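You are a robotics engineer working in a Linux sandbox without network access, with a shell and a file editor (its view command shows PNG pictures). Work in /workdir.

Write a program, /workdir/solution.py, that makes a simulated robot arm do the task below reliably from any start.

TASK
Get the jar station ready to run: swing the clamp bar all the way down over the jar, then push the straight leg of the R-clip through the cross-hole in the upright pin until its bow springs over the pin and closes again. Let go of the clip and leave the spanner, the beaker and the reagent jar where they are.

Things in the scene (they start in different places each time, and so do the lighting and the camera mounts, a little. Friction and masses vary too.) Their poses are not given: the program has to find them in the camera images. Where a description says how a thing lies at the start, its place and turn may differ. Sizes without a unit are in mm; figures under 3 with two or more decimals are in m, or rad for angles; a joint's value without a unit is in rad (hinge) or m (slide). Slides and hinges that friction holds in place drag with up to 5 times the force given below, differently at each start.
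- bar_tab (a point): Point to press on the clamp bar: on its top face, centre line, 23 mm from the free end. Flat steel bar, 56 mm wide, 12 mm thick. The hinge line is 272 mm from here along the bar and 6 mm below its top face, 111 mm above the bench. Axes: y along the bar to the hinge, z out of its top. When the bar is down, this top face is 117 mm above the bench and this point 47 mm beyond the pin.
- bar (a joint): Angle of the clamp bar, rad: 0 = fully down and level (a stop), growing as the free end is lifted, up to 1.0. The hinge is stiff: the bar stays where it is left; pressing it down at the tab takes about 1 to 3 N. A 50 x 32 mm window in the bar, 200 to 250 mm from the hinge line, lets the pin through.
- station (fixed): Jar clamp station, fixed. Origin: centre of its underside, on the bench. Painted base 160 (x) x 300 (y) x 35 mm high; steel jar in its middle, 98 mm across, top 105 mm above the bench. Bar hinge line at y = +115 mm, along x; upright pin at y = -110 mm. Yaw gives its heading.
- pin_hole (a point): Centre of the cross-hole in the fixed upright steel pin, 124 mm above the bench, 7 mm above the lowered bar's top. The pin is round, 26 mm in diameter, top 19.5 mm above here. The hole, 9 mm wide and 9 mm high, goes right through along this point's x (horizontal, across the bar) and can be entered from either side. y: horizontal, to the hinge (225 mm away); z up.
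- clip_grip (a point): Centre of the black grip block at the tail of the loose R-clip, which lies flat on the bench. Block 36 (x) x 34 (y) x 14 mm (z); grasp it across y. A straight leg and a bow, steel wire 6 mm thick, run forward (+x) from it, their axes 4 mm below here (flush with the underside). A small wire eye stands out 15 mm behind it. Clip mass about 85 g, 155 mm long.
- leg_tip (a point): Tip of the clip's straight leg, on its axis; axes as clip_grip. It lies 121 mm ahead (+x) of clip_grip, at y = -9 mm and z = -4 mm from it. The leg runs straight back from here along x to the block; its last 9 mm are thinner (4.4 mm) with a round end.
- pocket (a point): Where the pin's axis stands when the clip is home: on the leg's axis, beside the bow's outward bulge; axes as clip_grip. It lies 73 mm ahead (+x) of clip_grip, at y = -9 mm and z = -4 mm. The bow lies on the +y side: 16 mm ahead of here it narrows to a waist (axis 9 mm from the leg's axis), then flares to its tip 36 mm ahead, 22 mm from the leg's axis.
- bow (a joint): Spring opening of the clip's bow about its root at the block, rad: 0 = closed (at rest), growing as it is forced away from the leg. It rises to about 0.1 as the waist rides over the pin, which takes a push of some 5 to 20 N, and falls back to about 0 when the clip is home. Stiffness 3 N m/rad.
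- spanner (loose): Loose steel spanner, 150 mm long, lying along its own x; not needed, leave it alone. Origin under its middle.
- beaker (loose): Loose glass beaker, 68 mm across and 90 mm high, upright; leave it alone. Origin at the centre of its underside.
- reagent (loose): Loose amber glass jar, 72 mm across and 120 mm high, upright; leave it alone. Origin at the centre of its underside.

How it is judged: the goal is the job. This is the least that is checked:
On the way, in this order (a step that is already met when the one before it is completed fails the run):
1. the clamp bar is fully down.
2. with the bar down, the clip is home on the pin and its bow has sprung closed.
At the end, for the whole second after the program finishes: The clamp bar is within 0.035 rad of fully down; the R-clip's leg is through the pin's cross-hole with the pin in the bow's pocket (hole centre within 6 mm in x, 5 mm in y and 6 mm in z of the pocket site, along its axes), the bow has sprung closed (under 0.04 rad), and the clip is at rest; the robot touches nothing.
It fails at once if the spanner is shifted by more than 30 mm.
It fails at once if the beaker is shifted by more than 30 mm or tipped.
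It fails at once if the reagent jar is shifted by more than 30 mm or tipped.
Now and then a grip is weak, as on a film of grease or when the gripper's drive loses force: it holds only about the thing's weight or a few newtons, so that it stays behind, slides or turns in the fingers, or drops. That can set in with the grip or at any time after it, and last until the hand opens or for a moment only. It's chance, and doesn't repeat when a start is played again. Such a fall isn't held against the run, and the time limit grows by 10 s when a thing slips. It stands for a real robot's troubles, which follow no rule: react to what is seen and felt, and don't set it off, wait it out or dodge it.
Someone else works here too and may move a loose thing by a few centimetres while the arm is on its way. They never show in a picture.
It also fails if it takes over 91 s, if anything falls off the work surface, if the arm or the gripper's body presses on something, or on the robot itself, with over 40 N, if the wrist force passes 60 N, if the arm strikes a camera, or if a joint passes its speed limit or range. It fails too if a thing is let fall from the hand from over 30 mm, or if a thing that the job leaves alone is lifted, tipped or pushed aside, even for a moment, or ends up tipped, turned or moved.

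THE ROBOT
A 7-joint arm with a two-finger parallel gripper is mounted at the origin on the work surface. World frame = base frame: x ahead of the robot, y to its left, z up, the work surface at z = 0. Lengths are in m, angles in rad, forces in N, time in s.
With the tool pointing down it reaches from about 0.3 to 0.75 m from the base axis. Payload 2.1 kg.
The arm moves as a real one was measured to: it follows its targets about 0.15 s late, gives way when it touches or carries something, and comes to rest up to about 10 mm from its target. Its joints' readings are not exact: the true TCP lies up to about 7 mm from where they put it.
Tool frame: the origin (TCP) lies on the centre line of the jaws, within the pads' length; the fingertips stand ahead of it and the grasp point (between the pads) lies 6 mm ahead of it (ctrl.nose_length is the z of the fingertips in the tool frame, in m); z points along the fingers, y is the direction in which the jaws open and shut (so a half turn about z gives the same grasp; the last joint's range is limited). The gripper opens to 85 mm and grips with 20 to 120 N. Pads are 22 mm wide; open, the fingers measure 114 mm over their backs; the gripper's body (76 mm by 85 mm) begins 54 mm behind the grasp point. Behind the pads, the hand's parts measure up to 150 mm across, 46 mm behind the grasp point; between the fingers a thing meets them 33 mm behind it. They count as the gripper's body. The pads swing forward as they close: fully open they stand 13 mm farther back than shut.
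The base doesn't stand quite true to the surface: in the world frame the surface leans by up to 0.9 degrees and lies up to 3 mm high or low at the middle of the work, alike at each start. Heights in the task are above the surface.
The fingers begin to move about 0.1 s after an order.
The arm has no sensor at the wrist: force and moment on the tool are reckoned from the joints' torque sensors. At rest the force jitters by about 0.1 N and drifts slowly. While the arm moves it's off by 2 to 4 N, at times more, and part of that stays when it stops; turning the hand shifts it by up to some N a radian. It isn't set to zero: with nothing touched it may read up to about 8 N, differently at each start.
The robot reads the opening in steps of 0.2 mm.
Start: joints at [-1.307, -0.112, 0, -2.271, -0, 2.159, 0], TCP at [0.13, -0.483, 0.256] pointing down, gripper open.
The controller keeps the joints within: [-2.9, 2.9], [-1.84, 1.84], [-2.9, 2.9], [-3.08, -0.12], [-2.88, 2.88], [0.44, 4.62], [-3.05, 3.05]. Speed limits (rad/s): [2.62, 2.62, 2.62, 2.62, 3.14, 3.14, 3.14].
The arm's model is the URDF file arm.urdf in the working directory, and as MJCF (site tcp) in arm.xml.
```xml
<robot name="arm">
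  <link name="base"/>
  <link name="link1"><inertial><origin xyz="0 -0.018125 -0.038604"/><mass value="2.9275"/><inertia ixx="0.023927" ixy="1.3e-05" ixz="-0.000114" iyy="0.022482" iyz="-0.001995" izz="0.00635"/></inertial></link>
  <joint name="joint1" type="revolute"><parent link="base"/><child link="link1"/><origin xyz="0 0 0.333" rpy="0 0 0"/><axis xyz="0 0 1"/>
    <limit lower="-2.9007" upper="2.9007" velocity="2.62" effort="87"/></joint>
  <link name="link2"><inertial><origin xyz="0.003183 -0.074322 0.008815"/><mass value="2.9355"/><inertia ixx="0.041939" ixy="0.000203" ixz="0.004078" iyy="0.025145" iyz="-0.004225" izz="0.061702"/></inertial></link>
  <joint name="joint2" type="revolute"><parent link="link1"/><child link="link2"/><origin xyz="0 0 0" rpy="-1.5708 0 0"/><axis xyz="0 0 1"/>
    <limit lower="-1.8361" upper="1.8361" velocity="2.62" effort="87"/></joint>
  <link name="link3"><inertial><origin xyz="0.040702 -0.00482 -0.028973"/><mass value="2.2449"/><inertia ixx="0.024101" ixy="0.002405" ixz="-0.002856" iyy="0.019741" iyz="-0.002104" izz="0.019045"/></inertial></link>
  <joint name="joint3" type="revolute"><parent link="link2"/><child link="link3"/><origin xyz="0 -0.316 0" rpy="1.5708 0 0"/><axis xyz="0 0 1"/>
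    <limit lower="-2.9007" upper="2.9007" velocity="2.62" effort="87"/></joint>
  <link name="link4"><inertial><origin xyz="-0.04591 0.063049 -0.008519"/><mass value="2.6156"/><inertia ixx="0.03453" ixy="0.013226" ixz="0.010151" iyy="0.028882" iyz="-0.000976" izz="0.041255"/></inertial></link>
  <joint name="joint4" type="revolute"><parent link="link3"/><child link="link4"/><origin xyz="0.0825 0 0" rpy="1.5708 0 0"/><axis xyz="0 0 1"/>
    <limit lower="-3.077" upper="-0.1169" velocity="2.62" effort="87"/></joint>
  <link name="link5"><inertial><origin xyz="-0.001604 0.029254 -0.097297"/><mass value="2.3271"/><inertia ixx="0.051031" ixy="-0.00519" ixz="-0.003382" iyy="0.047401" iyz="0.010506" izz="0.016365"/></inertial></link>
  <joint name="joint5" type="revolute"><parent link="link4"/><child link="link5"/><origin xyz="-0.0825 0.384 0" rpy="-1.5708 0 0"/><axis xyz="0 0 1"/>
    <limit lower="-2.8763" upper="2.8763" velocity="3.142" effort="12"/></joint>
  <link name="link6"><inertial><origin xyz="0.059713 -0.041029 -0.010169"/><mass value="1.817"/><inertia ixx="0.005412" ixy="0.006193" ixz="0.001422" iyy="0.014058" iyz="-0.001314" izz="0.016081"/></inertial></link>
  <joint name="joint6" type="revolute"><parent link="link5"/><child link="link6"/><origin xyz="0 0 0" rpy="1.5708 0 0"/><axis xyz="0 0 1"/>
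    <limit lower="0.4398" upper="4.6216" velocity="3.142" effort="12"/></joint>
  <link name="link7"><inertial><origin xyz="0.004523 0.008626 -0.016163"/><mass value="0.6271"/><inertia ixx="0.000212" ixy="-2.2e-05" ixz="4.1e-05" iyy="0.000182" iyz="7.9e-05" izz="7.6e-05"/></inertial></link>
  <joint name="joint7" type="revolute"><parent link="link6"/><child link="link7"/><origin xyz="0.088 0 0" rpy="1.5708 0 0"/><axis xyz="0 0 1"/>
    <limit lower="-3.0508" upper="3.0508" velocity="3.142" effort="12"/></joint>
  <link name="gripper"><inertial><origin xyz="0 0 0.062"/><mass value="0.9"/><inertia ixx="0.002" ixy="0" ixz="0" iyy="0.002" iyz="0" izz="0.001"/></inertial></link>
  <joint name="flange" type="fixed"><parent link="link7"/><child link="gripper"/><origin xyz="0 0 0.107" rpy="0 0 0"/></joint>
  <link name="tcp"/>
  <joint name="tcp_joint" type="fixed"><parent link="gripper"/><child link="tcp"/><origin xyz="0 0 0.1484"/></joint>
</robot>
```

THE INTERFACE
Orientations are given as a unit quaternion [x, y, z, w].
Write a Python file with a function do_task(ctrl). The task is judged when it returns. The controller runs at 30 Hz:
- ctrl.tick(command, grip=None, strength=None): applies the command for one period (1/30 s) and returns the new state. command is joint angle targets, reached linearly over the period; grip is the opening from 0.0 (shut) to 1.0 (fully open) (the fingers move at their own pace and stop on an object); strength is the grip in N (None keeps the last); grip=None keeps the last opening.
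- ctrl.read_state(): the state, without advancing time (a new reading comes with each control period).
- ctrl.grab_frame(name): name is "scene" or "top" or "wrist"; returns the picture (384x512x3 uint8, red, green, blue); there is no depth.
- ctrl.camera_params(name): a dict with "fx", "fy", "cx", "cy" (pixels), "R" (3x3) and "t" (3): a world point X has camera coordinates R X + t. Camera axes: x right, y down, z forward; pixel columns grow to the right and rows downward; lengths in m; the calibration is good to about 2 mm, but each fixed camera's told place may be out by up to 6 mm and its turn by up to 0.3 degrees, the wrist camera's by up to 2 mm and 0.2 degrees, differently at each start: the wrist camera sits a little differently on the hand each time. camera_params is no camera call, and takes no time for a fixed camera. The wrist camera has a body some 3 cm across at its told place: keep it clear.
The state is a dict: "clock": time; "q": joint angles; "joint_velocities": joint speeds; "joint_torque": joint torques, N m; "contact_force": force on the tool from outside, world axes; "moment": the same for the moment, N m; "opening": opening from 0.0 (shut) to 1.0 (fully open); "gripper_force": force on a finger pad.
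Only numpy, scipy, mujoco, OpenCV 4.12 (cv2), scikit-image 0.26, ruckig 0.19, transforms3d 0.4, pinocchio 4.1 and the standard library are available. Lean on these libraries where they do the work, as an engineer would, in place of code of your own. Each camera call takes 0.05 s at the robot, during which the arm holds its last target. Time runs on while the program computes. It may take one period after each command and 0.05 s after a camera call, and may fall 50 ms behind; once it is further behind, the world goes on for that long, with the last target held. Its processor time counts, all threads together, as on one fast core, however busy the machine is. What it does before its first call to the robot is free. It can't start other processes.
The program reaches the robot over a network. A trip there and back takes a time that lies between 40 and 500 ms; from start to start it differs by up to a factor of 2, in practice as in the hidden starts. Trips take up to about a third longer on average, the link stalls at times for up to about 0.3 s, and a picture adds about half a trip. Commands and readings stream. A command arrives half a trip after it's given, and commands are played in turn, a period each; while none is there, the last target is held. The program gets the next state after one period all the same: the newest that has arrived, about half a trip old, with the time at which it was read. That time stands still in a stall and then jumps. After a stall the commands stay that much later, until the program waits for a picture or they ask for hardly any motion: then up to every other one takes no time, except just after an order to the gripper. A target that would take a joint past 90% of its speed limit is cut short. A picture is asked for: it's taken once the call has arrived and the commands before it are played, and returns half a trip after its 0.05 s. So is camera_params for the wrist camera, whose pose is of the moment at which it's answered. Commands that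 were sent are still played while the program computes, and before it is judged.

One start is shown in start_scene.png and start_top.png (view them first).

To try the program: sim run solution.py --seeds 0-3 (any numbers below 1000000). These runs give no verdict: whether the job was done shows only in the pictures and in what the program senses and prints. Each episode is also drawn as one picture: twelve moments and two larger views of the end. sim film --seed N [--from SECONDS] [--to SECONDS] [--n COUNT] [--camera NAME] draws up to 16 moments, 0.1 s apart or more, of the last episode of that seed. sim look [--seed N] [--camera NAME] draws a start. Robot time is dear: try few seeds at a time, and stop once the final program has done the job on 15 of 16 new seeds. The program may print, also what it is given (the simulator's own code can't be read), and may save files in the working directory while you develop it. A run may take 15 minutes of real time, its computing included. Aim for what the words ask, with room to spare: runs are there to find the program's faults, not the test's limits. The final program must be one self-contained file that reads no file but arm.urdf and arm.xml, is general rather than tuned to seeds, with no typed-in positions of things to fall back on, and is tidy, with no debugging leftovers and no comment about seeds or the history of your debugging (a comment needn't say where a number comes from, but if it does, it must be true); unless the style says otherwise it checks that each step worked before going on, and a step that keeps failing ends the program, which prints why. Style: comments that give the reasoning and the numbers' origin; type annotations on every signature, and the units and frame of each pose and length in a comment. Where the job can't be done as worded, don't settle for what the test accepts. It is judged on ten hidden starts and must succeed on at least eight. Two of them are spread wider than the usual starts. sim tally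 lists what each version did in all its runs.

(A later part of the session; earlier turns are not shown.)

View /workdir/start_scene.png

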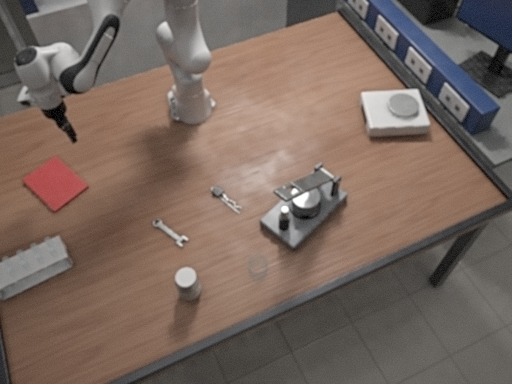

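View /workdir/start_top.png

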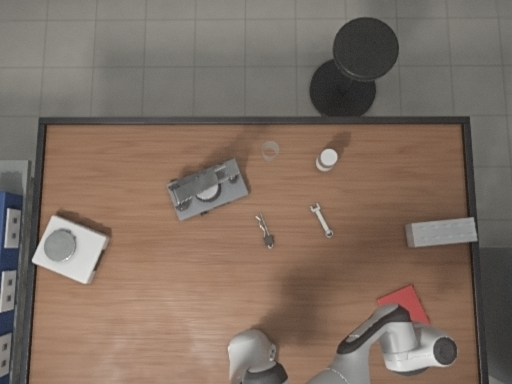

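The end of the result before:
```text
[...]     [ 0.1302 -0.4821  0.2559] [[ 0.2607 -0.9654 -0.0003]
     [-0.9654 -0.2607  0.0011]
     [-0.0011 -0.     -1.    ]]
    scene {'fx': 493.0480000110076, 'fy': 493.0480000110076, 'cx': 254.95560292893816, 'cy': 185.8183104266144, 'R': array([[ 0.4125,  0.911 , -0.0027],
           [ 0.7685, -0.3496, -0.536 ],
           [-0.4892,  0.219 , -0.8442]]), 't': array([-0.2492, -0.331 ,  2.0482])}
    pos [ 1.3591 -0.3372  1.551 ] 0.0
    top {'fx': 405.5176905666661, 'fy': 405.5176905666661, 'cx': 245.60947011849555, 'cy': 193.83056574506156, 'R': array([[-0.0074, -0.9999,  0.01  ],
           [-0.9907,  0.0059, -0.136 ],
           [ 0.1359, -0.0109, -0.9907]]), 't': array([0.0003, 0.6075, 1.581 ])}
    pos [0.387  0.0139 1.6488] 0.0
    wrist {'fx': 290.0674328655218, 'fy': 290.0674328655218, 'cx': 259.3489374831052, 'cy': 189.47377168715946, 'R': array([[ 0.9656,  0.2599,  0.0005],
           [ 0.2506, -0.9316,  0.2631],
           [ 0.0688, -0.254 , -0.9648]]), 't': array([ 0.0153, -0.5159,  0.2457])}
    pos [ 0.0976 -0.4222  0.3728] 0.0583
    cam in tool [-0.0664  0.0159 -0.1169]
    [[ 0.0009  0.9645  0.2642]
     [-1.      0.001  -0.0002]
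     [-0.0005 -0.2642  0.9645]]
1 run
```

```bash
cd /workdir; cat > dev/e1.py <<'E'
import numpy as np, pickle, os
def do_task(ctrl):
    o={}
    for n in ['scene','top']:
        o[n]=(ctrl.grab_frame(n),ctrl.camera_params(n)); print(ctrl.read_state()['clock'])
    k=int(abs(o['top'][1]['t'][0])*1e7)
    pickle.dump(o,open(f'data/start_{len(os.listdir("data")):02d}_{k}.pkl','wb')); print(k)
E
sim run dev/e1.py --seeds 0-15 | grep -v peaks | tr '\n' ' '; ls data
```

```text
seed 0: ran (1.73 s)   printed:     0.1583     0.3833     3481 seed 1: ran (1.75 s)   printed:     0.1583     0.4     248321 seed 2: ran (1.65 s)   printed:     0.125     0.3083     145252 seed 3: ran (1.64 s)   printed:     0.1333     0.3     82932 seed 4: ran (1.65 s)   printed:     0.125     0.3083     97635 seed 5: ran (1.82 s)   printed:     0.1167     0.4833     67311 seed 6: ran (1.8 s)   printed:     0.175     0.4333     156055 seed 7: ran (1.67 s)   printed:     0.1417     0.325     39049 seed 8: ran (1.72 s)   printed:     0.15     0.3667     281241 seed 9: ran (1.66 s)   printed:     0.1417     0.3083     191000 seed 10: ran (1.77 s)   printed:     0.1667     0.4     211796 seed 11: ran (1.66 s)   printed:     0.1417     0.3167     229113 seed 12: ran (1.7 s)   printed:     0.1333     0.35     37903 seed 13: ran (1.79 s)   printed:     0.1833     0.4333     157067 seed 14: ran (1.7 s)   printed:     0.15     0.35     141921 seed 15: ran (1.79 s)   printed:     0.175     0.4333     138875 16 run start_00_3481.pkl
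start_01_82932.pkl
start_02_145252.pkl
start_03_248321.pkl
start_04_97635.pkl
start_05_156055.pkl
start_06_67311.pkl
start_07_39049.pkl
start_08_191000.pkl
start_09_281241.pkl
start_10_211796.pkl
start_11_229113.pkl
start_12_37903.pkl
start_13_141921.pkl
start_14_138875.pkl
start_15_157067.pkl
```

```bash
cd /workdir; python - <<'E'
import glob,os,pickle,cv2,numpy as np
ks=[3481,248321,145252,82932,97635,67311,156055,39049,281241,191000,211796,229113,37903,157067,141921,138875]
for s,k in enumerate(ks):
    f=glob.glob(f'data/start_*_{k}.pkl')[0]; os.rename(f,f'data/s{s}.pkl')
T=[]
for s in range(16):
    o=pickle.load(open(f'data/s{s}.pkl','rb')); im,c=o['top']
    # ortho: rows x .85->.3 ; cols y .45->-.45, 2mm
    X,Y=np.meshgrid(np.arange(.85,.3,-.002),np.arange(.45,-.45,-.002),indexing='ij')
    P=np.stack([X,Y,0*X],-1)@c['R'].T+c['t']
    T.append(cv2.remap(im,(c['fx']*P[...,0]/P[...,2]+c['cx']).astype('f'),(c['fy']*P[...,1]/P[...,2]+c['cy']).astype('f'),cv2.INTER_CUBIC)[...,::-1])
cv2.imwrite('m.png',np.vstack([np.hstack(T[i:i+4]) for i in range(0,16,4)]))
E
```

View /workdir/m.png

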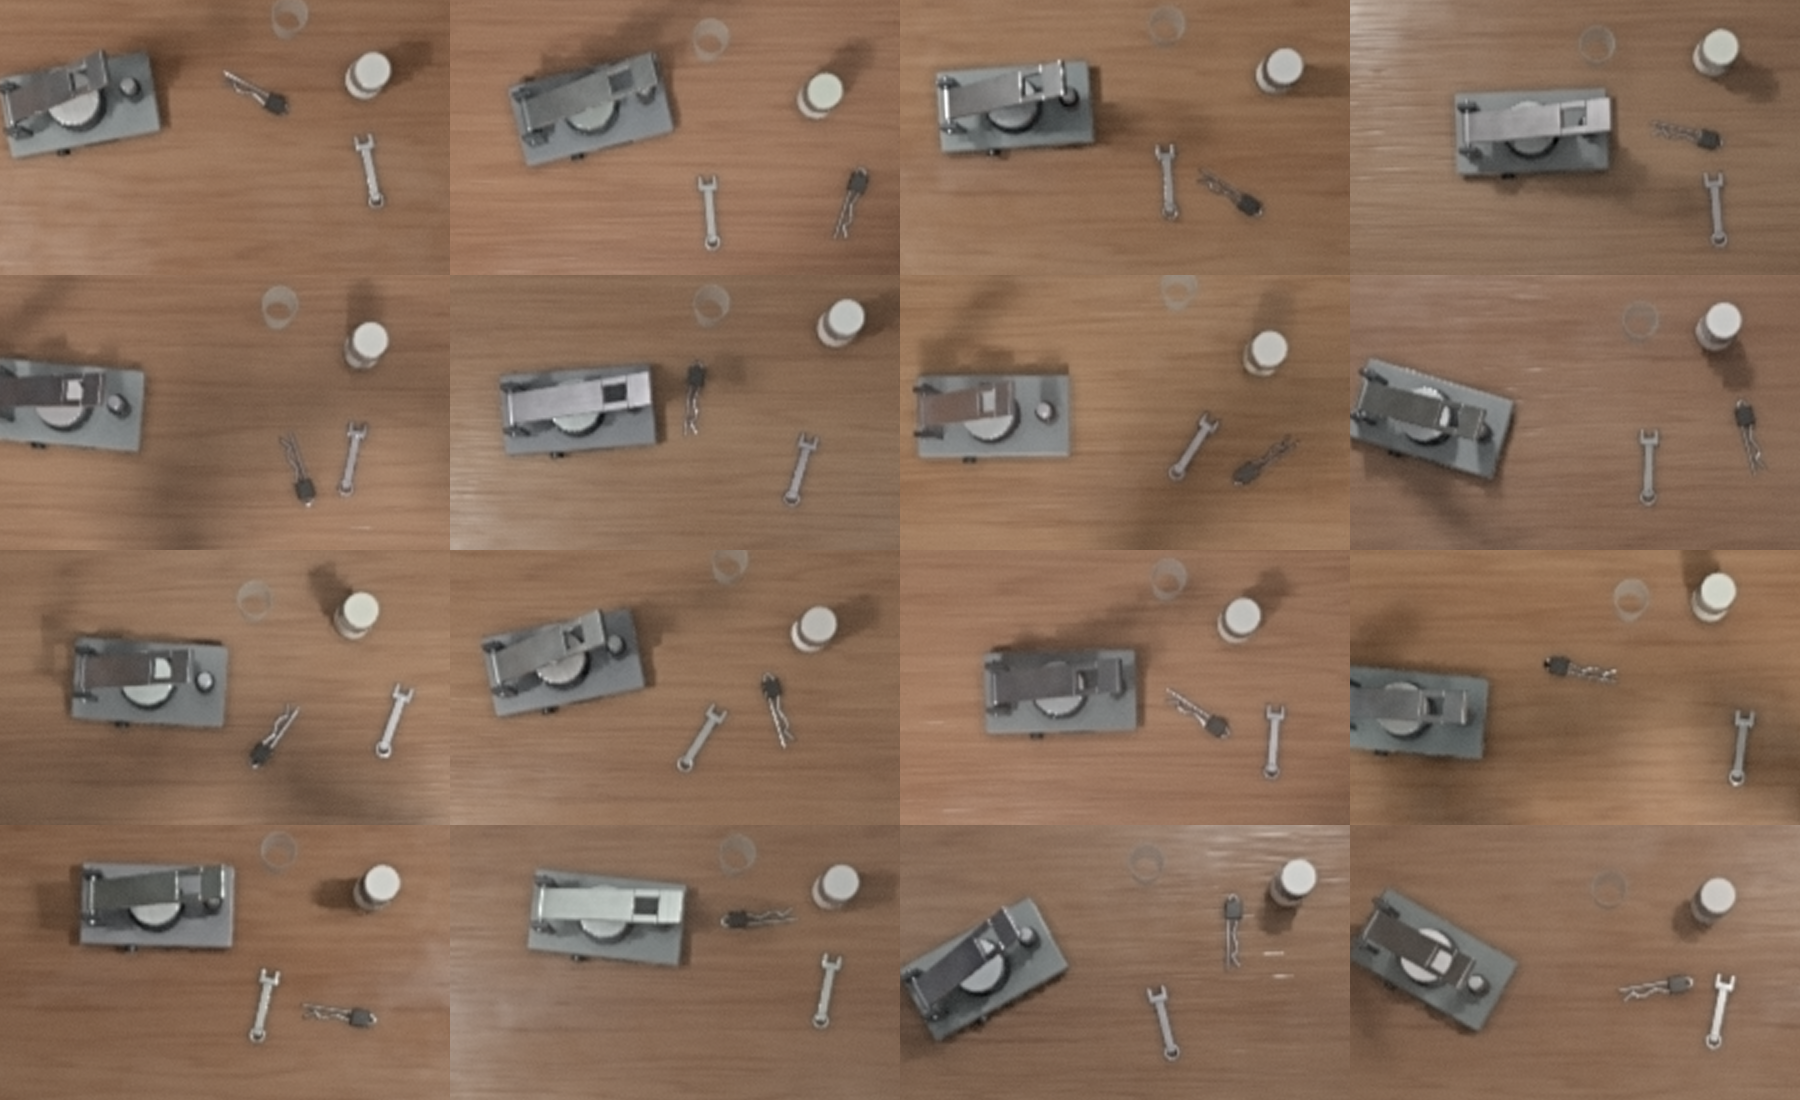

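```bash
cd /workdir; cat > dev/lib.py <<'E'
import numpy as np, pickle, mujoco, cv2
from scipy.spatial.transform import Rotation as Rot
np.set_printoptions(precision=4,suppress=True,linewidth=160)
m=mujoco.MjModel.from_xml_path('arm.xml'); d=mujoco.MjData(m)
LO=np.array([-2.9,-1.84,-2.9,-3.08,-2.88,.44,-3.05])+.08; HI=np.array([2.9,1.84,2.9,-.12,2.88,4.62,3.05])-.08
def fk(q):
    d.qpos[:]=q; mujoco.mj_kinematics(m,d); T=np.eye(4); T[:3,:3]=d.site_xmat[0].reshape(3,3); T[:3,3]=d.site_xpos[0]; return T
def jac(q):
    fk(q); mujoco.mj_comPos(m,d); J=np.zeros((6,7)); mujoco.mj_jacSite(m,d,J[:3],J[3:],0); return J
def ik(T,q,n=60):
    q=q.copy()
    for i in range(n):
        C=fk(q); e=np.r_[T[:3,3]-C[:3,3],Rot.from_matrix(T[:3,:3]@C[:3,:3].T).as_rotvec()]
        if np.abs(e).max()<1e-5: break
        J=jac(q); dq=J.T@np.linalg.solve(J@J.T+1e-4*np.eye(6),e); q=np.clip(q+dq*min(1,.3/np.abs(dq).max()),LO,HI)
    return q
def pose(p,head,tilt=0):
    # camera side (-x) faces head; fingers lean forward by tilt
    R=Rot.from_euler('z',head).as_matrix()@Rot.from_euler('y',-tilt).as_matrix()@np.diag([-1.,1,-1])
    T=np.eye(4);T[:3,:3]=R;T[:3,3]=p;return T
class A:
    def __init__(s,c): s.c=c; s.s=c.read_state(); s.q=s.s['q'].copy(); s.log=[]; s.shots=[]; s.off=np.zeros(7)
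    def tick(s,q,**k): s.q=q; s.s=s.c.tick(q+s.off,**k); s.log.append((q+s.off,s.s))
    def wait(s,t,**k):
        for i in range(int(t*30)): s.tick(s.q,**k)
    def mj(s,q,t=None):
        q0=s.q; t=t or max(.8,np.abs(q-q0).max()*1.875/1.8); n=int(t*30)
        for i in range(1,n+1):
            u=i/n; s.tick(q0+(q-q0)*u**3*(10-15*u+6*u*u))
    def ml(s,T,t,lin=False):
        T0=fk(s.q); n=int(t*30); r=Rot.from_matrix(T[:3,:3]@T0[:3,:3].T).as_rotvec()
        for i in range(1,n+1):
            u=i/n; u=u if lin else u**3*(10-15*u+6*u*u); X=np.eye(4); X[:3,:3]=Rot.from_rotvec(r*u).as_matrix()@T0[:3,:3]; X[:3,3]=T0[:3,3]+u*(T[:3,3]-T0[:3,3]); s.tick(ik(X,s.q))
    def shot(s,tag,names=('wrist',)):
        s.wait(.6)
        for n in names:
            im=s.c.grab_frame(n); cp=s.c.camera_params(n); s.wait(.04); s.shots.append((tag,n,im,cp,s.s))
        T=fk(s.s['q']); print(tag,round(s.s['clock'],2),'err',1e3*(T[:3,3]-fk(s.q)[:3,3]),'qerr',1e3*(s.s['q']-s.q),'F',s.s['contact_force'],s.s['opening'])
    def save(s,f): pickle.dump((s.log,s.shots),open(f,'wb'))
E
cat dev/lib.py > dev/e2.py; cat >> dev/e2.py <<'E'
def do_task(ctrl):
    a=A(ctrl); a.shot('start',('wrist','top','scene'))
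    def go(p,h,t=0,q7=None):
        q=np.array([np.arctan2(p[1],p[0]),.2,0,-2,0,2.2,q7 if q7 is not None else a.q[6]]); q=ik(pose(p,h,t),q); print(q); a.mj(q)
    a.ml(pose([.3,-.4,.4],1.8),1.5)
    go([.58,.0,.40],1.57,0,1.5); a.shot('st_high')
    go([.58,-.08,.33],1.57,0.2); a.shot('st_mid')
    go([.58,-.2,.25],1.57,0.6); a.shot('st_end')
    go([.574,-.24,.16],1.396); a.shot('clip_high')
    a.wait(.1,grip=.65)
    go([.574,-.266,.09],1.396); a.shot('clip_mid')
    go([.574,-.266,.09],1.396,.35); a.shot('clip_tilt')
    go([.574,-.266,.045],1.396); a.shot('clip_low')
    go([.5,-.2,.3],1.396);
    go([.42,-.03,.25],0.3,.5,2.8); a.shot('st_side')
    go([.42,-.03,.18],0.3,.8,2.8); a.shot('st_side2')
    go([.46,-.05,.2],0.3,.3,2.8); a.shot('st_side3')
    a.save('data/e2.pkl')
E
sim run dev/e2.py --seeds 3
cat > dev/show.py <<'E'
import pickle,sys,cv2,numpy as np
log,sh=pickle.load(open(sys.argv[1],'rb'))
T=[]
for tag,n,im,cp,s in sh:
    im=im[...,::-1].copy(); cv2.putText(im,tag,(5,15),0,.5,(0,255,0)); T.append(im)
while len(T)%4: T.append(T[0]*0)
cv2.imwrite('m.png',np.vstack([np.hstack(T[i:i+4]) for i in range(0,len(T),4)]))
E
python dev/show.py data/e2.pkl
```

View /workdir/m.png

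```text
seed 3: ran (23.72 s)
  peaks (forces smoothed over 0.04 s; joint_speed as a share of its limit): {'wrist_N': 5.15, 'joint_speed': 0.69}; upsets: ['clip was moved 25 mm at 7.3 s']
  printed:
    start 1.29 err [-0.0599  0.196  -0.2311] qerr [-0.0078  0.0002 -0.0023 -0.5098 -0.0103 -0.0026 -0.0024] F [0.8926 1.0065 2.2919] 1.0001170960187353
    [ 0.0042  0.0539 -0.0044 -1.6998  0.0002  1.7536  1.5714]
    st_high 4.96 err [-0.7154  1.3219 -2.5356] qerr [-17.2849 -15.5217  14.9894 -29.4567  11.6951  29.6309 -15.404 ] F [-1.1979  0.0256  1.0148] 1.0001170960187353
    [-0.2274  0.1128  0.0152 -1.804   0.2028  1.8685  1.295 ]
    st_mid 6.66 err [-2.8967 -1.2983 -4.0982] qerr [ 14.4196  12.8931 -10.9719  12.8163 -21.3368 -23.1627  18.3543] F [1.1369 1.7633 1.3502] 1.0001170960187353
    [-0.5484  0.4432  0.0233 -1.5746  0.5035  1.6739  0.9043]
    st_end 8.36 err [-0.725  -2.0783 -4.174 ] qerr [ 16.2419 -11.3614 -10.3643 -20.1326 -20.0147  30.4581  17.6885] F [ 1.2046 -0.519  -0.2037] 1.0001170960187353
    [-0.3576  0.357  -0.0412 -1.9159  0.0188  2.2725  1.3372]
    clip_high 10.06 err [ 0.2214  2.0367 -3.3978] qerr [-12.517   17.5083  10.768   23.5001  18.5404 -30.824  -19.1651] F [1.2399 0.0313 1.113 ] 1.0001170960187353
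    [-0.4356  0.4976  0.0018 -1.8976 -0.0013  2.3952  1.3124]
    clip_mid 11.88 err [-3.4124  3.3375 -0.9793] qerr [ 21.3615  -2.7319 -20.6812  -4.0937  17.9265 -12.5719   5.5974] F [ 0.1761 -0.392  -1.4589] 0.6507611241217798
    [-0.5796  0.5771  0.0526 -1.7587  0.3652  2.1759  0.9786]
    clip_tilt 13.58 err [-3.7954 -1.8656 -1.3781] qerr [ 18.8783 -15.6838 -14.5373 -27.5259 -23.8429  31.5402  27.8206] F [ 0.3626  0.3526 -1.196 ] 0.6507611241217798
    [-0.4103  0.5824 -0.0246 -1.894   0.0219  2.4761  1.2975]
    clip_low 15.28 err [-1.2858  2.8515 -2.3605] qerr [-11.2441   8.7064  10.3481  14.2768  19.9611 -27.694  -20.9951] F [-1.1511  0.4443 -0.8162] 0.6507611241217798
    [-0.375  -0.0399 -0.0054 -2.0709 -0.0003  2.031   1.3653]
    [-0.017  -0.5895 -0.0937 -2.9015  0.3742  2.7527  2.4187]
    st_side 18.05 err [-3.2368 -1.8915 -5.1333] qerr [-22.6846  11.7055  15.1515   9.7753 -18.2989 -32.2924  -4.9053] F [ 0.9134 -0.2463  0.2255] 0.6507611241217798
    [ 1.1474 -0.8869 -1.2019 -3.      0.9409  3.6849  1.5518]
    st_side2 20.17 err [-2.3505  2.2839 -4.3096] qerr [-13.3832  46.6844  11.5699  -8.7786 -26.7126 -31.028   49.8794] F [ 1.2353 -1.5809  0.6603] 0.6507611241217798
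    [-0.0976 -0.264  -0.0328 -2.6915  0.265   2.6878  2.4877]
    st_side3 22.33 err [ 2.2663  1.3127 -4.8077] qerr [ 22.1905  15.0481 -17.5807  -4.0274  24.8842  27.3501 -24.4904] F [ 1.1992 -0.6838  1.4453] 0.6507611241217798
seed 3 drawn, picture: /workdir/pics/film_18_3.png
1 run
```

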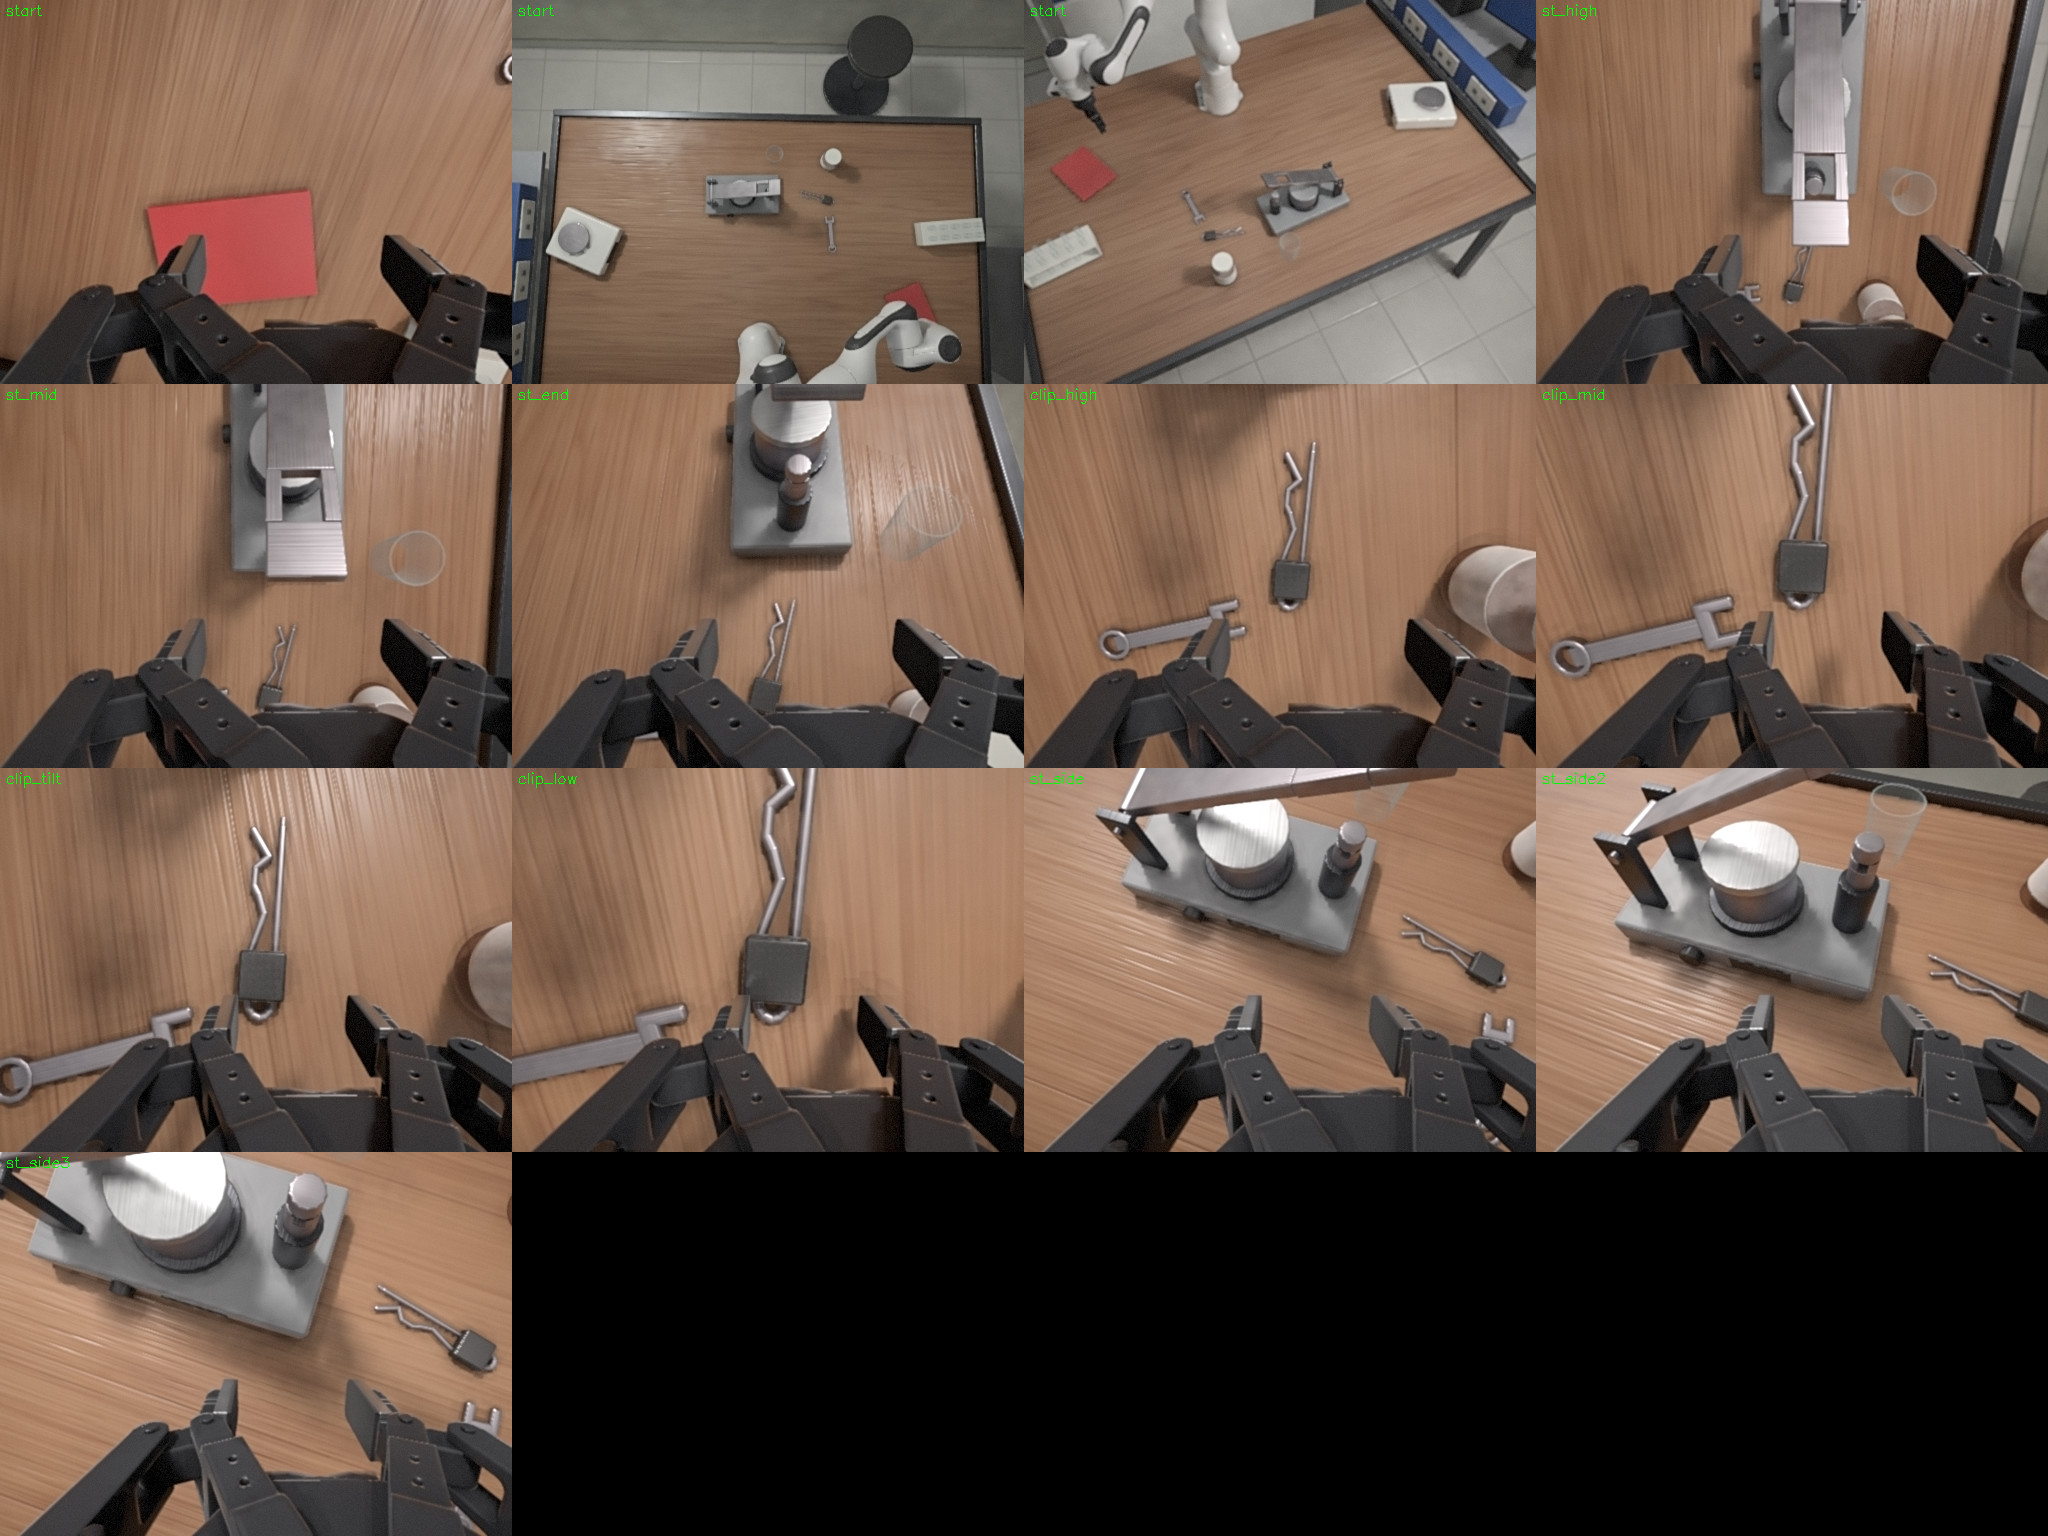

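```bash
cd /workdir; python - <<'E'
import sys; sys.path.insert(0,'dev')
from lib import *
log,sh=pickle.load(open('data/e2.pkl','rb'))
S={t:(im,cp,s) for t,n,im,cp,s in sh if n=='wrist'}
for t,(im,cp,s) in S.items():
    C=np.eye(4);C[:3,:3]=cp['R'];C[:3,3]=cp['t']; X=np.linalg.inv(fk(s['q']))@np.linalg.inv(C); print(t,1e3*X[:3,3],Rot.from_matrix(X[:3,:3]).as_rotvec(),cp['fx'],cp['cx'],cp['cy'])
def cr(t,x,y,w=170,h=170): return cv2.resize(S[t][0][y:y+h,x:x+w,::-1],None,fx=4,fy=4,interpolation=cv2.INTER_CUBIC)
cv2.imwrite('m.png',np.vstack([np.hstack([cr('st_side2',230,30),cr('st_side3',210,0),cr('st_end',200,20)]),np.hstack([cr('clip_tilt',180,40),cr('clip_low',180,110),cr('st_mid',200,40)])]))
try:
    import matplotlib; print('mpl')
except Exception as e: print(e)
E
```

View /workdir/m.png

```text
start [ -66.4094   15.8905 -116.8897] [-0.2096  0.2101 -1.5597] 290.0674328655218 259.3489374831052 189.47377168715946
st_high [ -66.4049   15.8895 -116.8859] [-0.2095  0.2101 -1.5597] 290.0674328655218 259.3489374831052 189.47377168715946
st_mid [ -66.4063   15.891  -116.8819] [-0.2096  0.2101 -1.5597] 290.0674328655218 259.3489374831052 189.47377168715946
st_end [ -66.4068   15.8907 -116.8876] [-0.2095  0.2101 -1.5597] 290.0674328655218 259.3489374831052 189.47377168715946
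clip_high [ -66.3997   15.8928 -116.8855] [-0.2096  0.2101 -1.5597] 290.0674328655218 259.3489374831052 189.47377168715946
clip_mid [ -66.4114   15.8911 -116.8864] [-0.2095  0.2101 -1.5597] 290.0674328655218 259.3489374831052 189.47377168715946
clip_tilt [ -66.4085   15.8886 -116.8927] [-0.2095  0.2101 -1.5597] 290.0674328655218 259.3489374831052 189.47377168715946
clip_low [ -66.416    15.8888 -116.8904] [-0.2095  0.2101 -1.5597] 290.0674328655218 259.3489374831052 189.47377168715946
st_side [ -66.4103   15.8875 -116.8866] [-0.2095  0.2101 -1.5597] 290.0674328655218 259.3489374831052 189.47377168715946
st_side2 [ -66.4086   15.8795 -116.8861] [-0.2095  0.2101 -1.5596] 290.0674328655218 259.3489374831052 189.47377168715946
st_side3 [ -66.4111   15.8834 -116.8869] [-0.2095  0.2101 -1.5597] 290.0674328655218 259.3489374831052 189.47377168715946
No module named 'matplotlib'
```

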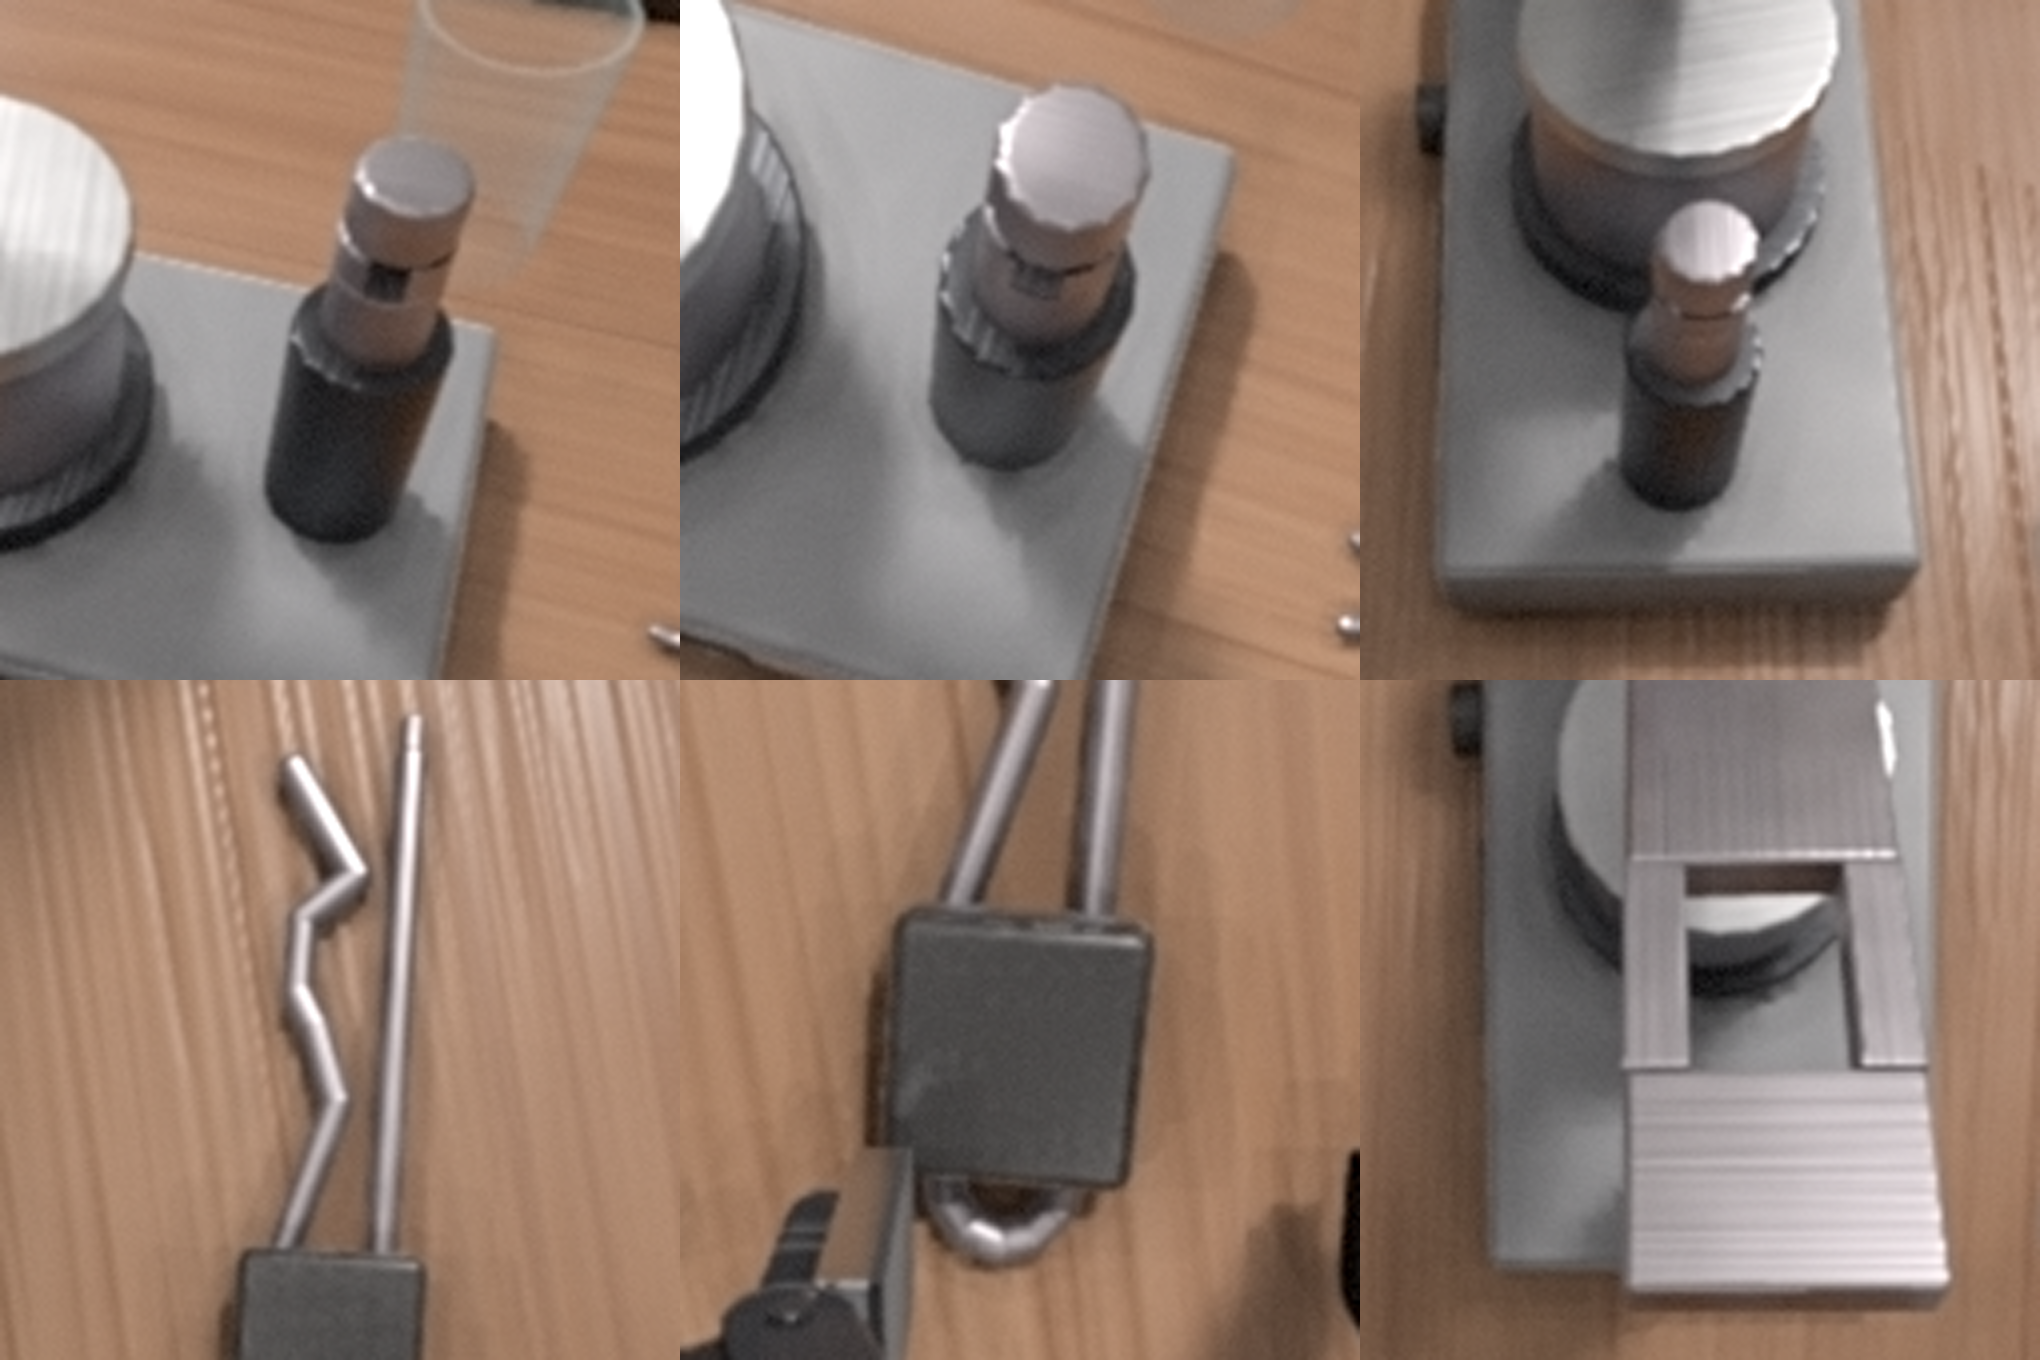

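```bash
cd /workdir; cat > dev/fit.py <<'E'
import sys; sys.path.insert(0,'dev')
from lib import *
log,sh=pickle.load(open('data/e2.pkl','rb'))
t=np.array([s['clock'] for c,s in log]); print(np.round(np.diff(t)[:140],3))
i0=65
for i in range(i0,i0+70,3): c,s=log[i]; print(i,round(s['clock'],3),c[[0,3,6]],s['q'][[0,3,6]],s['joint_velocities'][[0,3,6]],s['contact_force'])
Kq=np.diag([40,30,50,25,35,25,10.])
for kx in (400,750):
  print(kx)
  for tag,n,im,cp,s in sh[3:]:
    i=[k for k,(c,x) in enumerate(log) if x['clock']==s['clock']][-1]
    J=jac(s['q']); K=Kq+J.T@np.diag([kx]*3+[15]*3)@J
    print(tag.ljust(10),K@(log[i][0]-s['q']), np.sign(log[i][1]['q']-log[i-22][1]['q']))
E
python dev/fit.py
```

```text
[0.025 0.033 0.033 0.042 0.025 0.033 0.033 0.033 0.033 0.033 0.033 0.033 0.033 0.033 0.033 0.033 0.033 0.308 0.217 0.208 0.042 0.033 0.042 0.025 0.033 0.033
 0.025 0.042 0.033 0.033 0.033 0.033 0.025 0.042 0.025 0.042 0.042 0.033 0.025 0.033 0.033 0.033 0.033 0.033 0.033 0.033 0.033 0.033 0.033 0.033 0.025 0.042
 0.033 0.042 0.033 0.025 0.033 0.033 0.033 0.033 0.042 0.025 0.033 0.033 0.033 0.033 0.033 0.033 0.033 0.025 0.042 0.033 0.042 0.033 0.017 0.05  0.025 0.033
 0.033 0.033 0.033 0.033 0.033 0.033 0.033 0.025 0.042 0.033 0.042 0.033 0.033 0.025 0.033 0.042 0.025 0.033 0.033 0.033 0.033 0.033 0.033 0.033 0.033 0.033
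 0.042 0.025 0.033 0.033 0.033 0.033 0.033 0.033 0.042 0.025 0.025 0.042 0.042 0.033 0.025 0.033 0.325 0.033 0.033 0.025 0.042 0.033 0.025 0.033 0.025 0.033
 0.042 0.033 0.033 0.025 0.033 0.042 0.025 0.042 0.033 0.033]
65 2.8 [-1.1574 -1.9878  0.3799] [-1.1609 -2.0322  0.3541] [0.0343 0.1528 0.1478] [ 1.4061 -1.3692  1.0857]
68 2.9 [-1.1519 -1.9865  0.3855] [-1.1591 -2.0213  0.3644] [0.0036 0.065  0.0628] [ 2.2582 -1.1206  1.7423]
71 3.0 [-1.1191 -1.9783  0.4191] [-1.1591 -2.0178  0.3676] [-0.0005  0.0143  0.0153] [ 1.0677 -1.0873  0.308 ]
74 3.108 [-1.0453 -1.96    0.4949] [-1.1584 -2.0168  0.3703] [0.0342 0.0147 0.0577] [ 1.4316 -1.1615 -0.5192]
77 3.2 [-0.9289 -1.9312  0.6143] [-1.1476 -2.0136  0.384 ] [0.2331 0.0632 0.2718] [-0.0777 -1.6182  0.4393]
80 3.3 [-0.7778 -1.8937  0.7693] [-1.1063 -2.0032  0.4308] [0.6166 0.1485 0.6853] [-2.1552 -2.8849 -0.2928]
83 3.4 [-0.606  -1.8511  0.9455] [-1.0239 -1.9834  0.5228] [1.035  0.2491 1.1522] [-2.5668 -4.253   0.7673]
86 3.492 [-0.4312 -1.8077  1.1248] [-0.9135 -1.9564  0.6454] [1.3788 0.3356 1.5036] [ 0.5874 -3.2983  1.1241]
89 3.608 [-0.2714 -1.7681  1.2887] [-0.7336 -1.9127  0.8376] [1.6776 0.4052 1.75  ] [ 0.9572 -0.9471 -0.5012]
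92 3.7 [-0.1422 -1.7361  1.4212] [-0.5763 -1.8744  1.0007] [1.741  0.4246 1.7821] [ 1.4752 -0.6244 -0.0355]
95 3.8 [-0.0538 -1.7141  1.5119] [-0.4064 -1.8327  1.1739] [1.6388 0.4023 1.6518] [ 2.5999  1.6565 -0.3892]
98 3.9 [-0.0082 -1.7028  1.5587] [-0.2549 -1.7951  1.3264] [1.377  0.3408 1.3756] [ 2.5894  1.3342 -0.4199]
101 4.0 [ 0.004  -1.6998  1.5712] [-0.1362 -1.7655  1.4446] [0.9885 0.2473 0.9734] [ 3.9111  2.5508 -0.097 ]
104 4.1 [ 0.0042 -1.6998  1.5714] [-0.0592 -1.7457  1.5192] [0.5515 0.1489 0.5185] [0.2804 2.4142 2.0048]
107 4.2 [ 0.0042 -1.6998  1.5714] [-0.0238 -1.7351  1.551 ] [0.1761 0.0673 0.1412] [1.3979 2.0002 0.5135]
110 4.3 [ 0.0042 -1.6998  1.5714] [-0.0169 -1.731   1.5551] [-0.0031  0.0218  0.0001] [0.6562 0.25   0.5482]
113 4.408 [ 0.0042 -1.6998  1.5714] [-0.0169 -1.7294  1.5551] [ 0.0006  0.0064 -0.0004] [-1.125  -1.5893  0.6895]
116 4.5 [ 0.0042 -1.6998  1.5714] [-0.0165 -1.7292  1.5551] [ 0.0173 -0.0011  0.0009] [-1.2493 -1.0684  1.3469]
119 4.6 [ 0.0042 -1.6998  1.5714] [-0.0143 -1.7292  1.5556] [ 0.021  -0.0002  0.0088] [-0.5541 -0.971   1.539 ]
122 4.992 [ 0.0041 -1.6998  1.5712] [-0.0131 -1.7292  1.556 ] [-0.0002 -0.0001 -0.0009] [-1.3843  0.2028  1.0226]
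125 5.092 [-0.004  -1.7035  1.5616] [-0.0131 -1.7292  1.556 ] [-0.0004 -0.0001  0.0008] [-1.0267  0.0974  1.053 ]
128 5.183 [-0.031  -1.7156  1.5293] [-0.0131 -1.7292  1.556 ] [ 0.0013 -0.0011  0.0007] [-1.0213  0.3097  0.7602]
131 5.283 [-0.0761 -1.7359  1.4756] [-0.0131 -1.7292  1.556 ] [ 0.0029 -0.0004  0.0003] [-0.5989  1.5305  0.8734]
134 5.375 [-0.1296 -1.76    1.4117] [-0.0164 -1.7297  1.5546] [-0.1152 -0.0234 -0.0893] [0.4057 1.2978 1.0701]
400
st_high    [ 0.2335  0.1375 -1.2122  1.0644 -0.6655 -0.8045  0.3111] [ 1.  1. -1.  1. -1. -1.  1.]
st_mid     [-0.1097 -1.7179  1.0613  1.1289  1.2757  1.2892 -0.3216] [-1.  1.  1. -1.  1.  1. -1.]
st_end     [ 0.0829 -0.4529  1.5049  0.929   1.4145 -1.1816 -0.3938] [-1.  1.  1.  1.  1. -1. -1.]
clip_high  [-0.1051 -1.7474 -1.2709  0.4528 -0.9276  1.3238  0.2756] [ 1. -1. -1. -1. -1.  1.  1.]
clip_mid   [-1.0302 -0.7809  0.7793  1.3158 -0.8938  1.0104 -0.2902] [-1.  1.  1.  1. -1.  1.  1.]
clip_tilt  [ 0.2258  0.1328  2.0422  1.1366  1.3548 -0.9442 -0.4467] [-1.  1.  1.  1.  1. -1. -1.]
clip_low   [-0.1553 -1.4233 -1.3313  0.7927 -0.9183  1.3537  0.2599] [ 1.  1. -1. -1. -1.  1.  1.]
st_side    [ 1.0439 -1.7887 -0.7889  1.7643  1.0181  1.7152  0.2856] [ 1. -1. -1. -1.  1.  1.  1.]
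st_side2   [ 0.118  -1.8033  0.0395  1.8155  0.4385  1.2401 -0.4761] [ 1. -1. -1. -1.  1.  1. -1.]
st_side3   [-1.1956 -1.0862  0.6272  0.4842 -0.8952 -0.6382  0.2941] [-1.  1.  1.  1. -1. -1.  1.]
750
st_high    [-0.0299 -0.3565 -1.4739  1.5597 -0.7677 -0.6539  0.3111] [ 1.  1. -1.  1. -1. -1.  1.]
st_mid     [ 0.2554 -2.5418  1.4317  2.0551  1.4918  1.5988 -0.3216] [-1.  1.  1. -1.  1.  1. -1.]
st_end     [ 0.5658 -1.2824  2.0419  1.4321  1.7149 -1.2781 -0.3938] [-1.  1.  1.  1.  1. -1. -1.]
clip_high  [-0.5619 -2.5031 -1.7498  1.043  -1.0305  1.48    0.2756] [ 1. -1. -1. -1. -1.  1.  1.]
clip_mid   [-1.3889 -1.3571  0.3927  2.1963 -0.9556  1.4402 -0.2902] [-1.  1.  1.  1. -1.  1.  1.]
clip_tilt  [ 0.9428 -0.306   2.8268  1.6602  1.5737 -0.814  -0.4467] [-1.  1.  1.  1.  1. -1. -1.]
clip_low   [-0.6412 -2.159  -1.8632  1.5147 -0.9877  1.6393  0.2599] [ 1.  1. -1. -1. -1.  1.  1.]
st_side    [ 1.3723 -2.6411 -0.5345  3.1216  1.0554  2.1376  0.2856] [ 1. -1. -1. -1.  1.  1.  1.]
st_side2   [-0.1952 -2.0064  0.4654  2.9963  0.108   1.5853 -0.4761] [ 1. -1. -1. -1.  1.  1. -1.]
st_side3   [-1.4118 -1.7746  0.4385  0.948  -0.9024 -0.5047  0.2941] [-1.  1.  1.  1. -1. -1.  1.]
```

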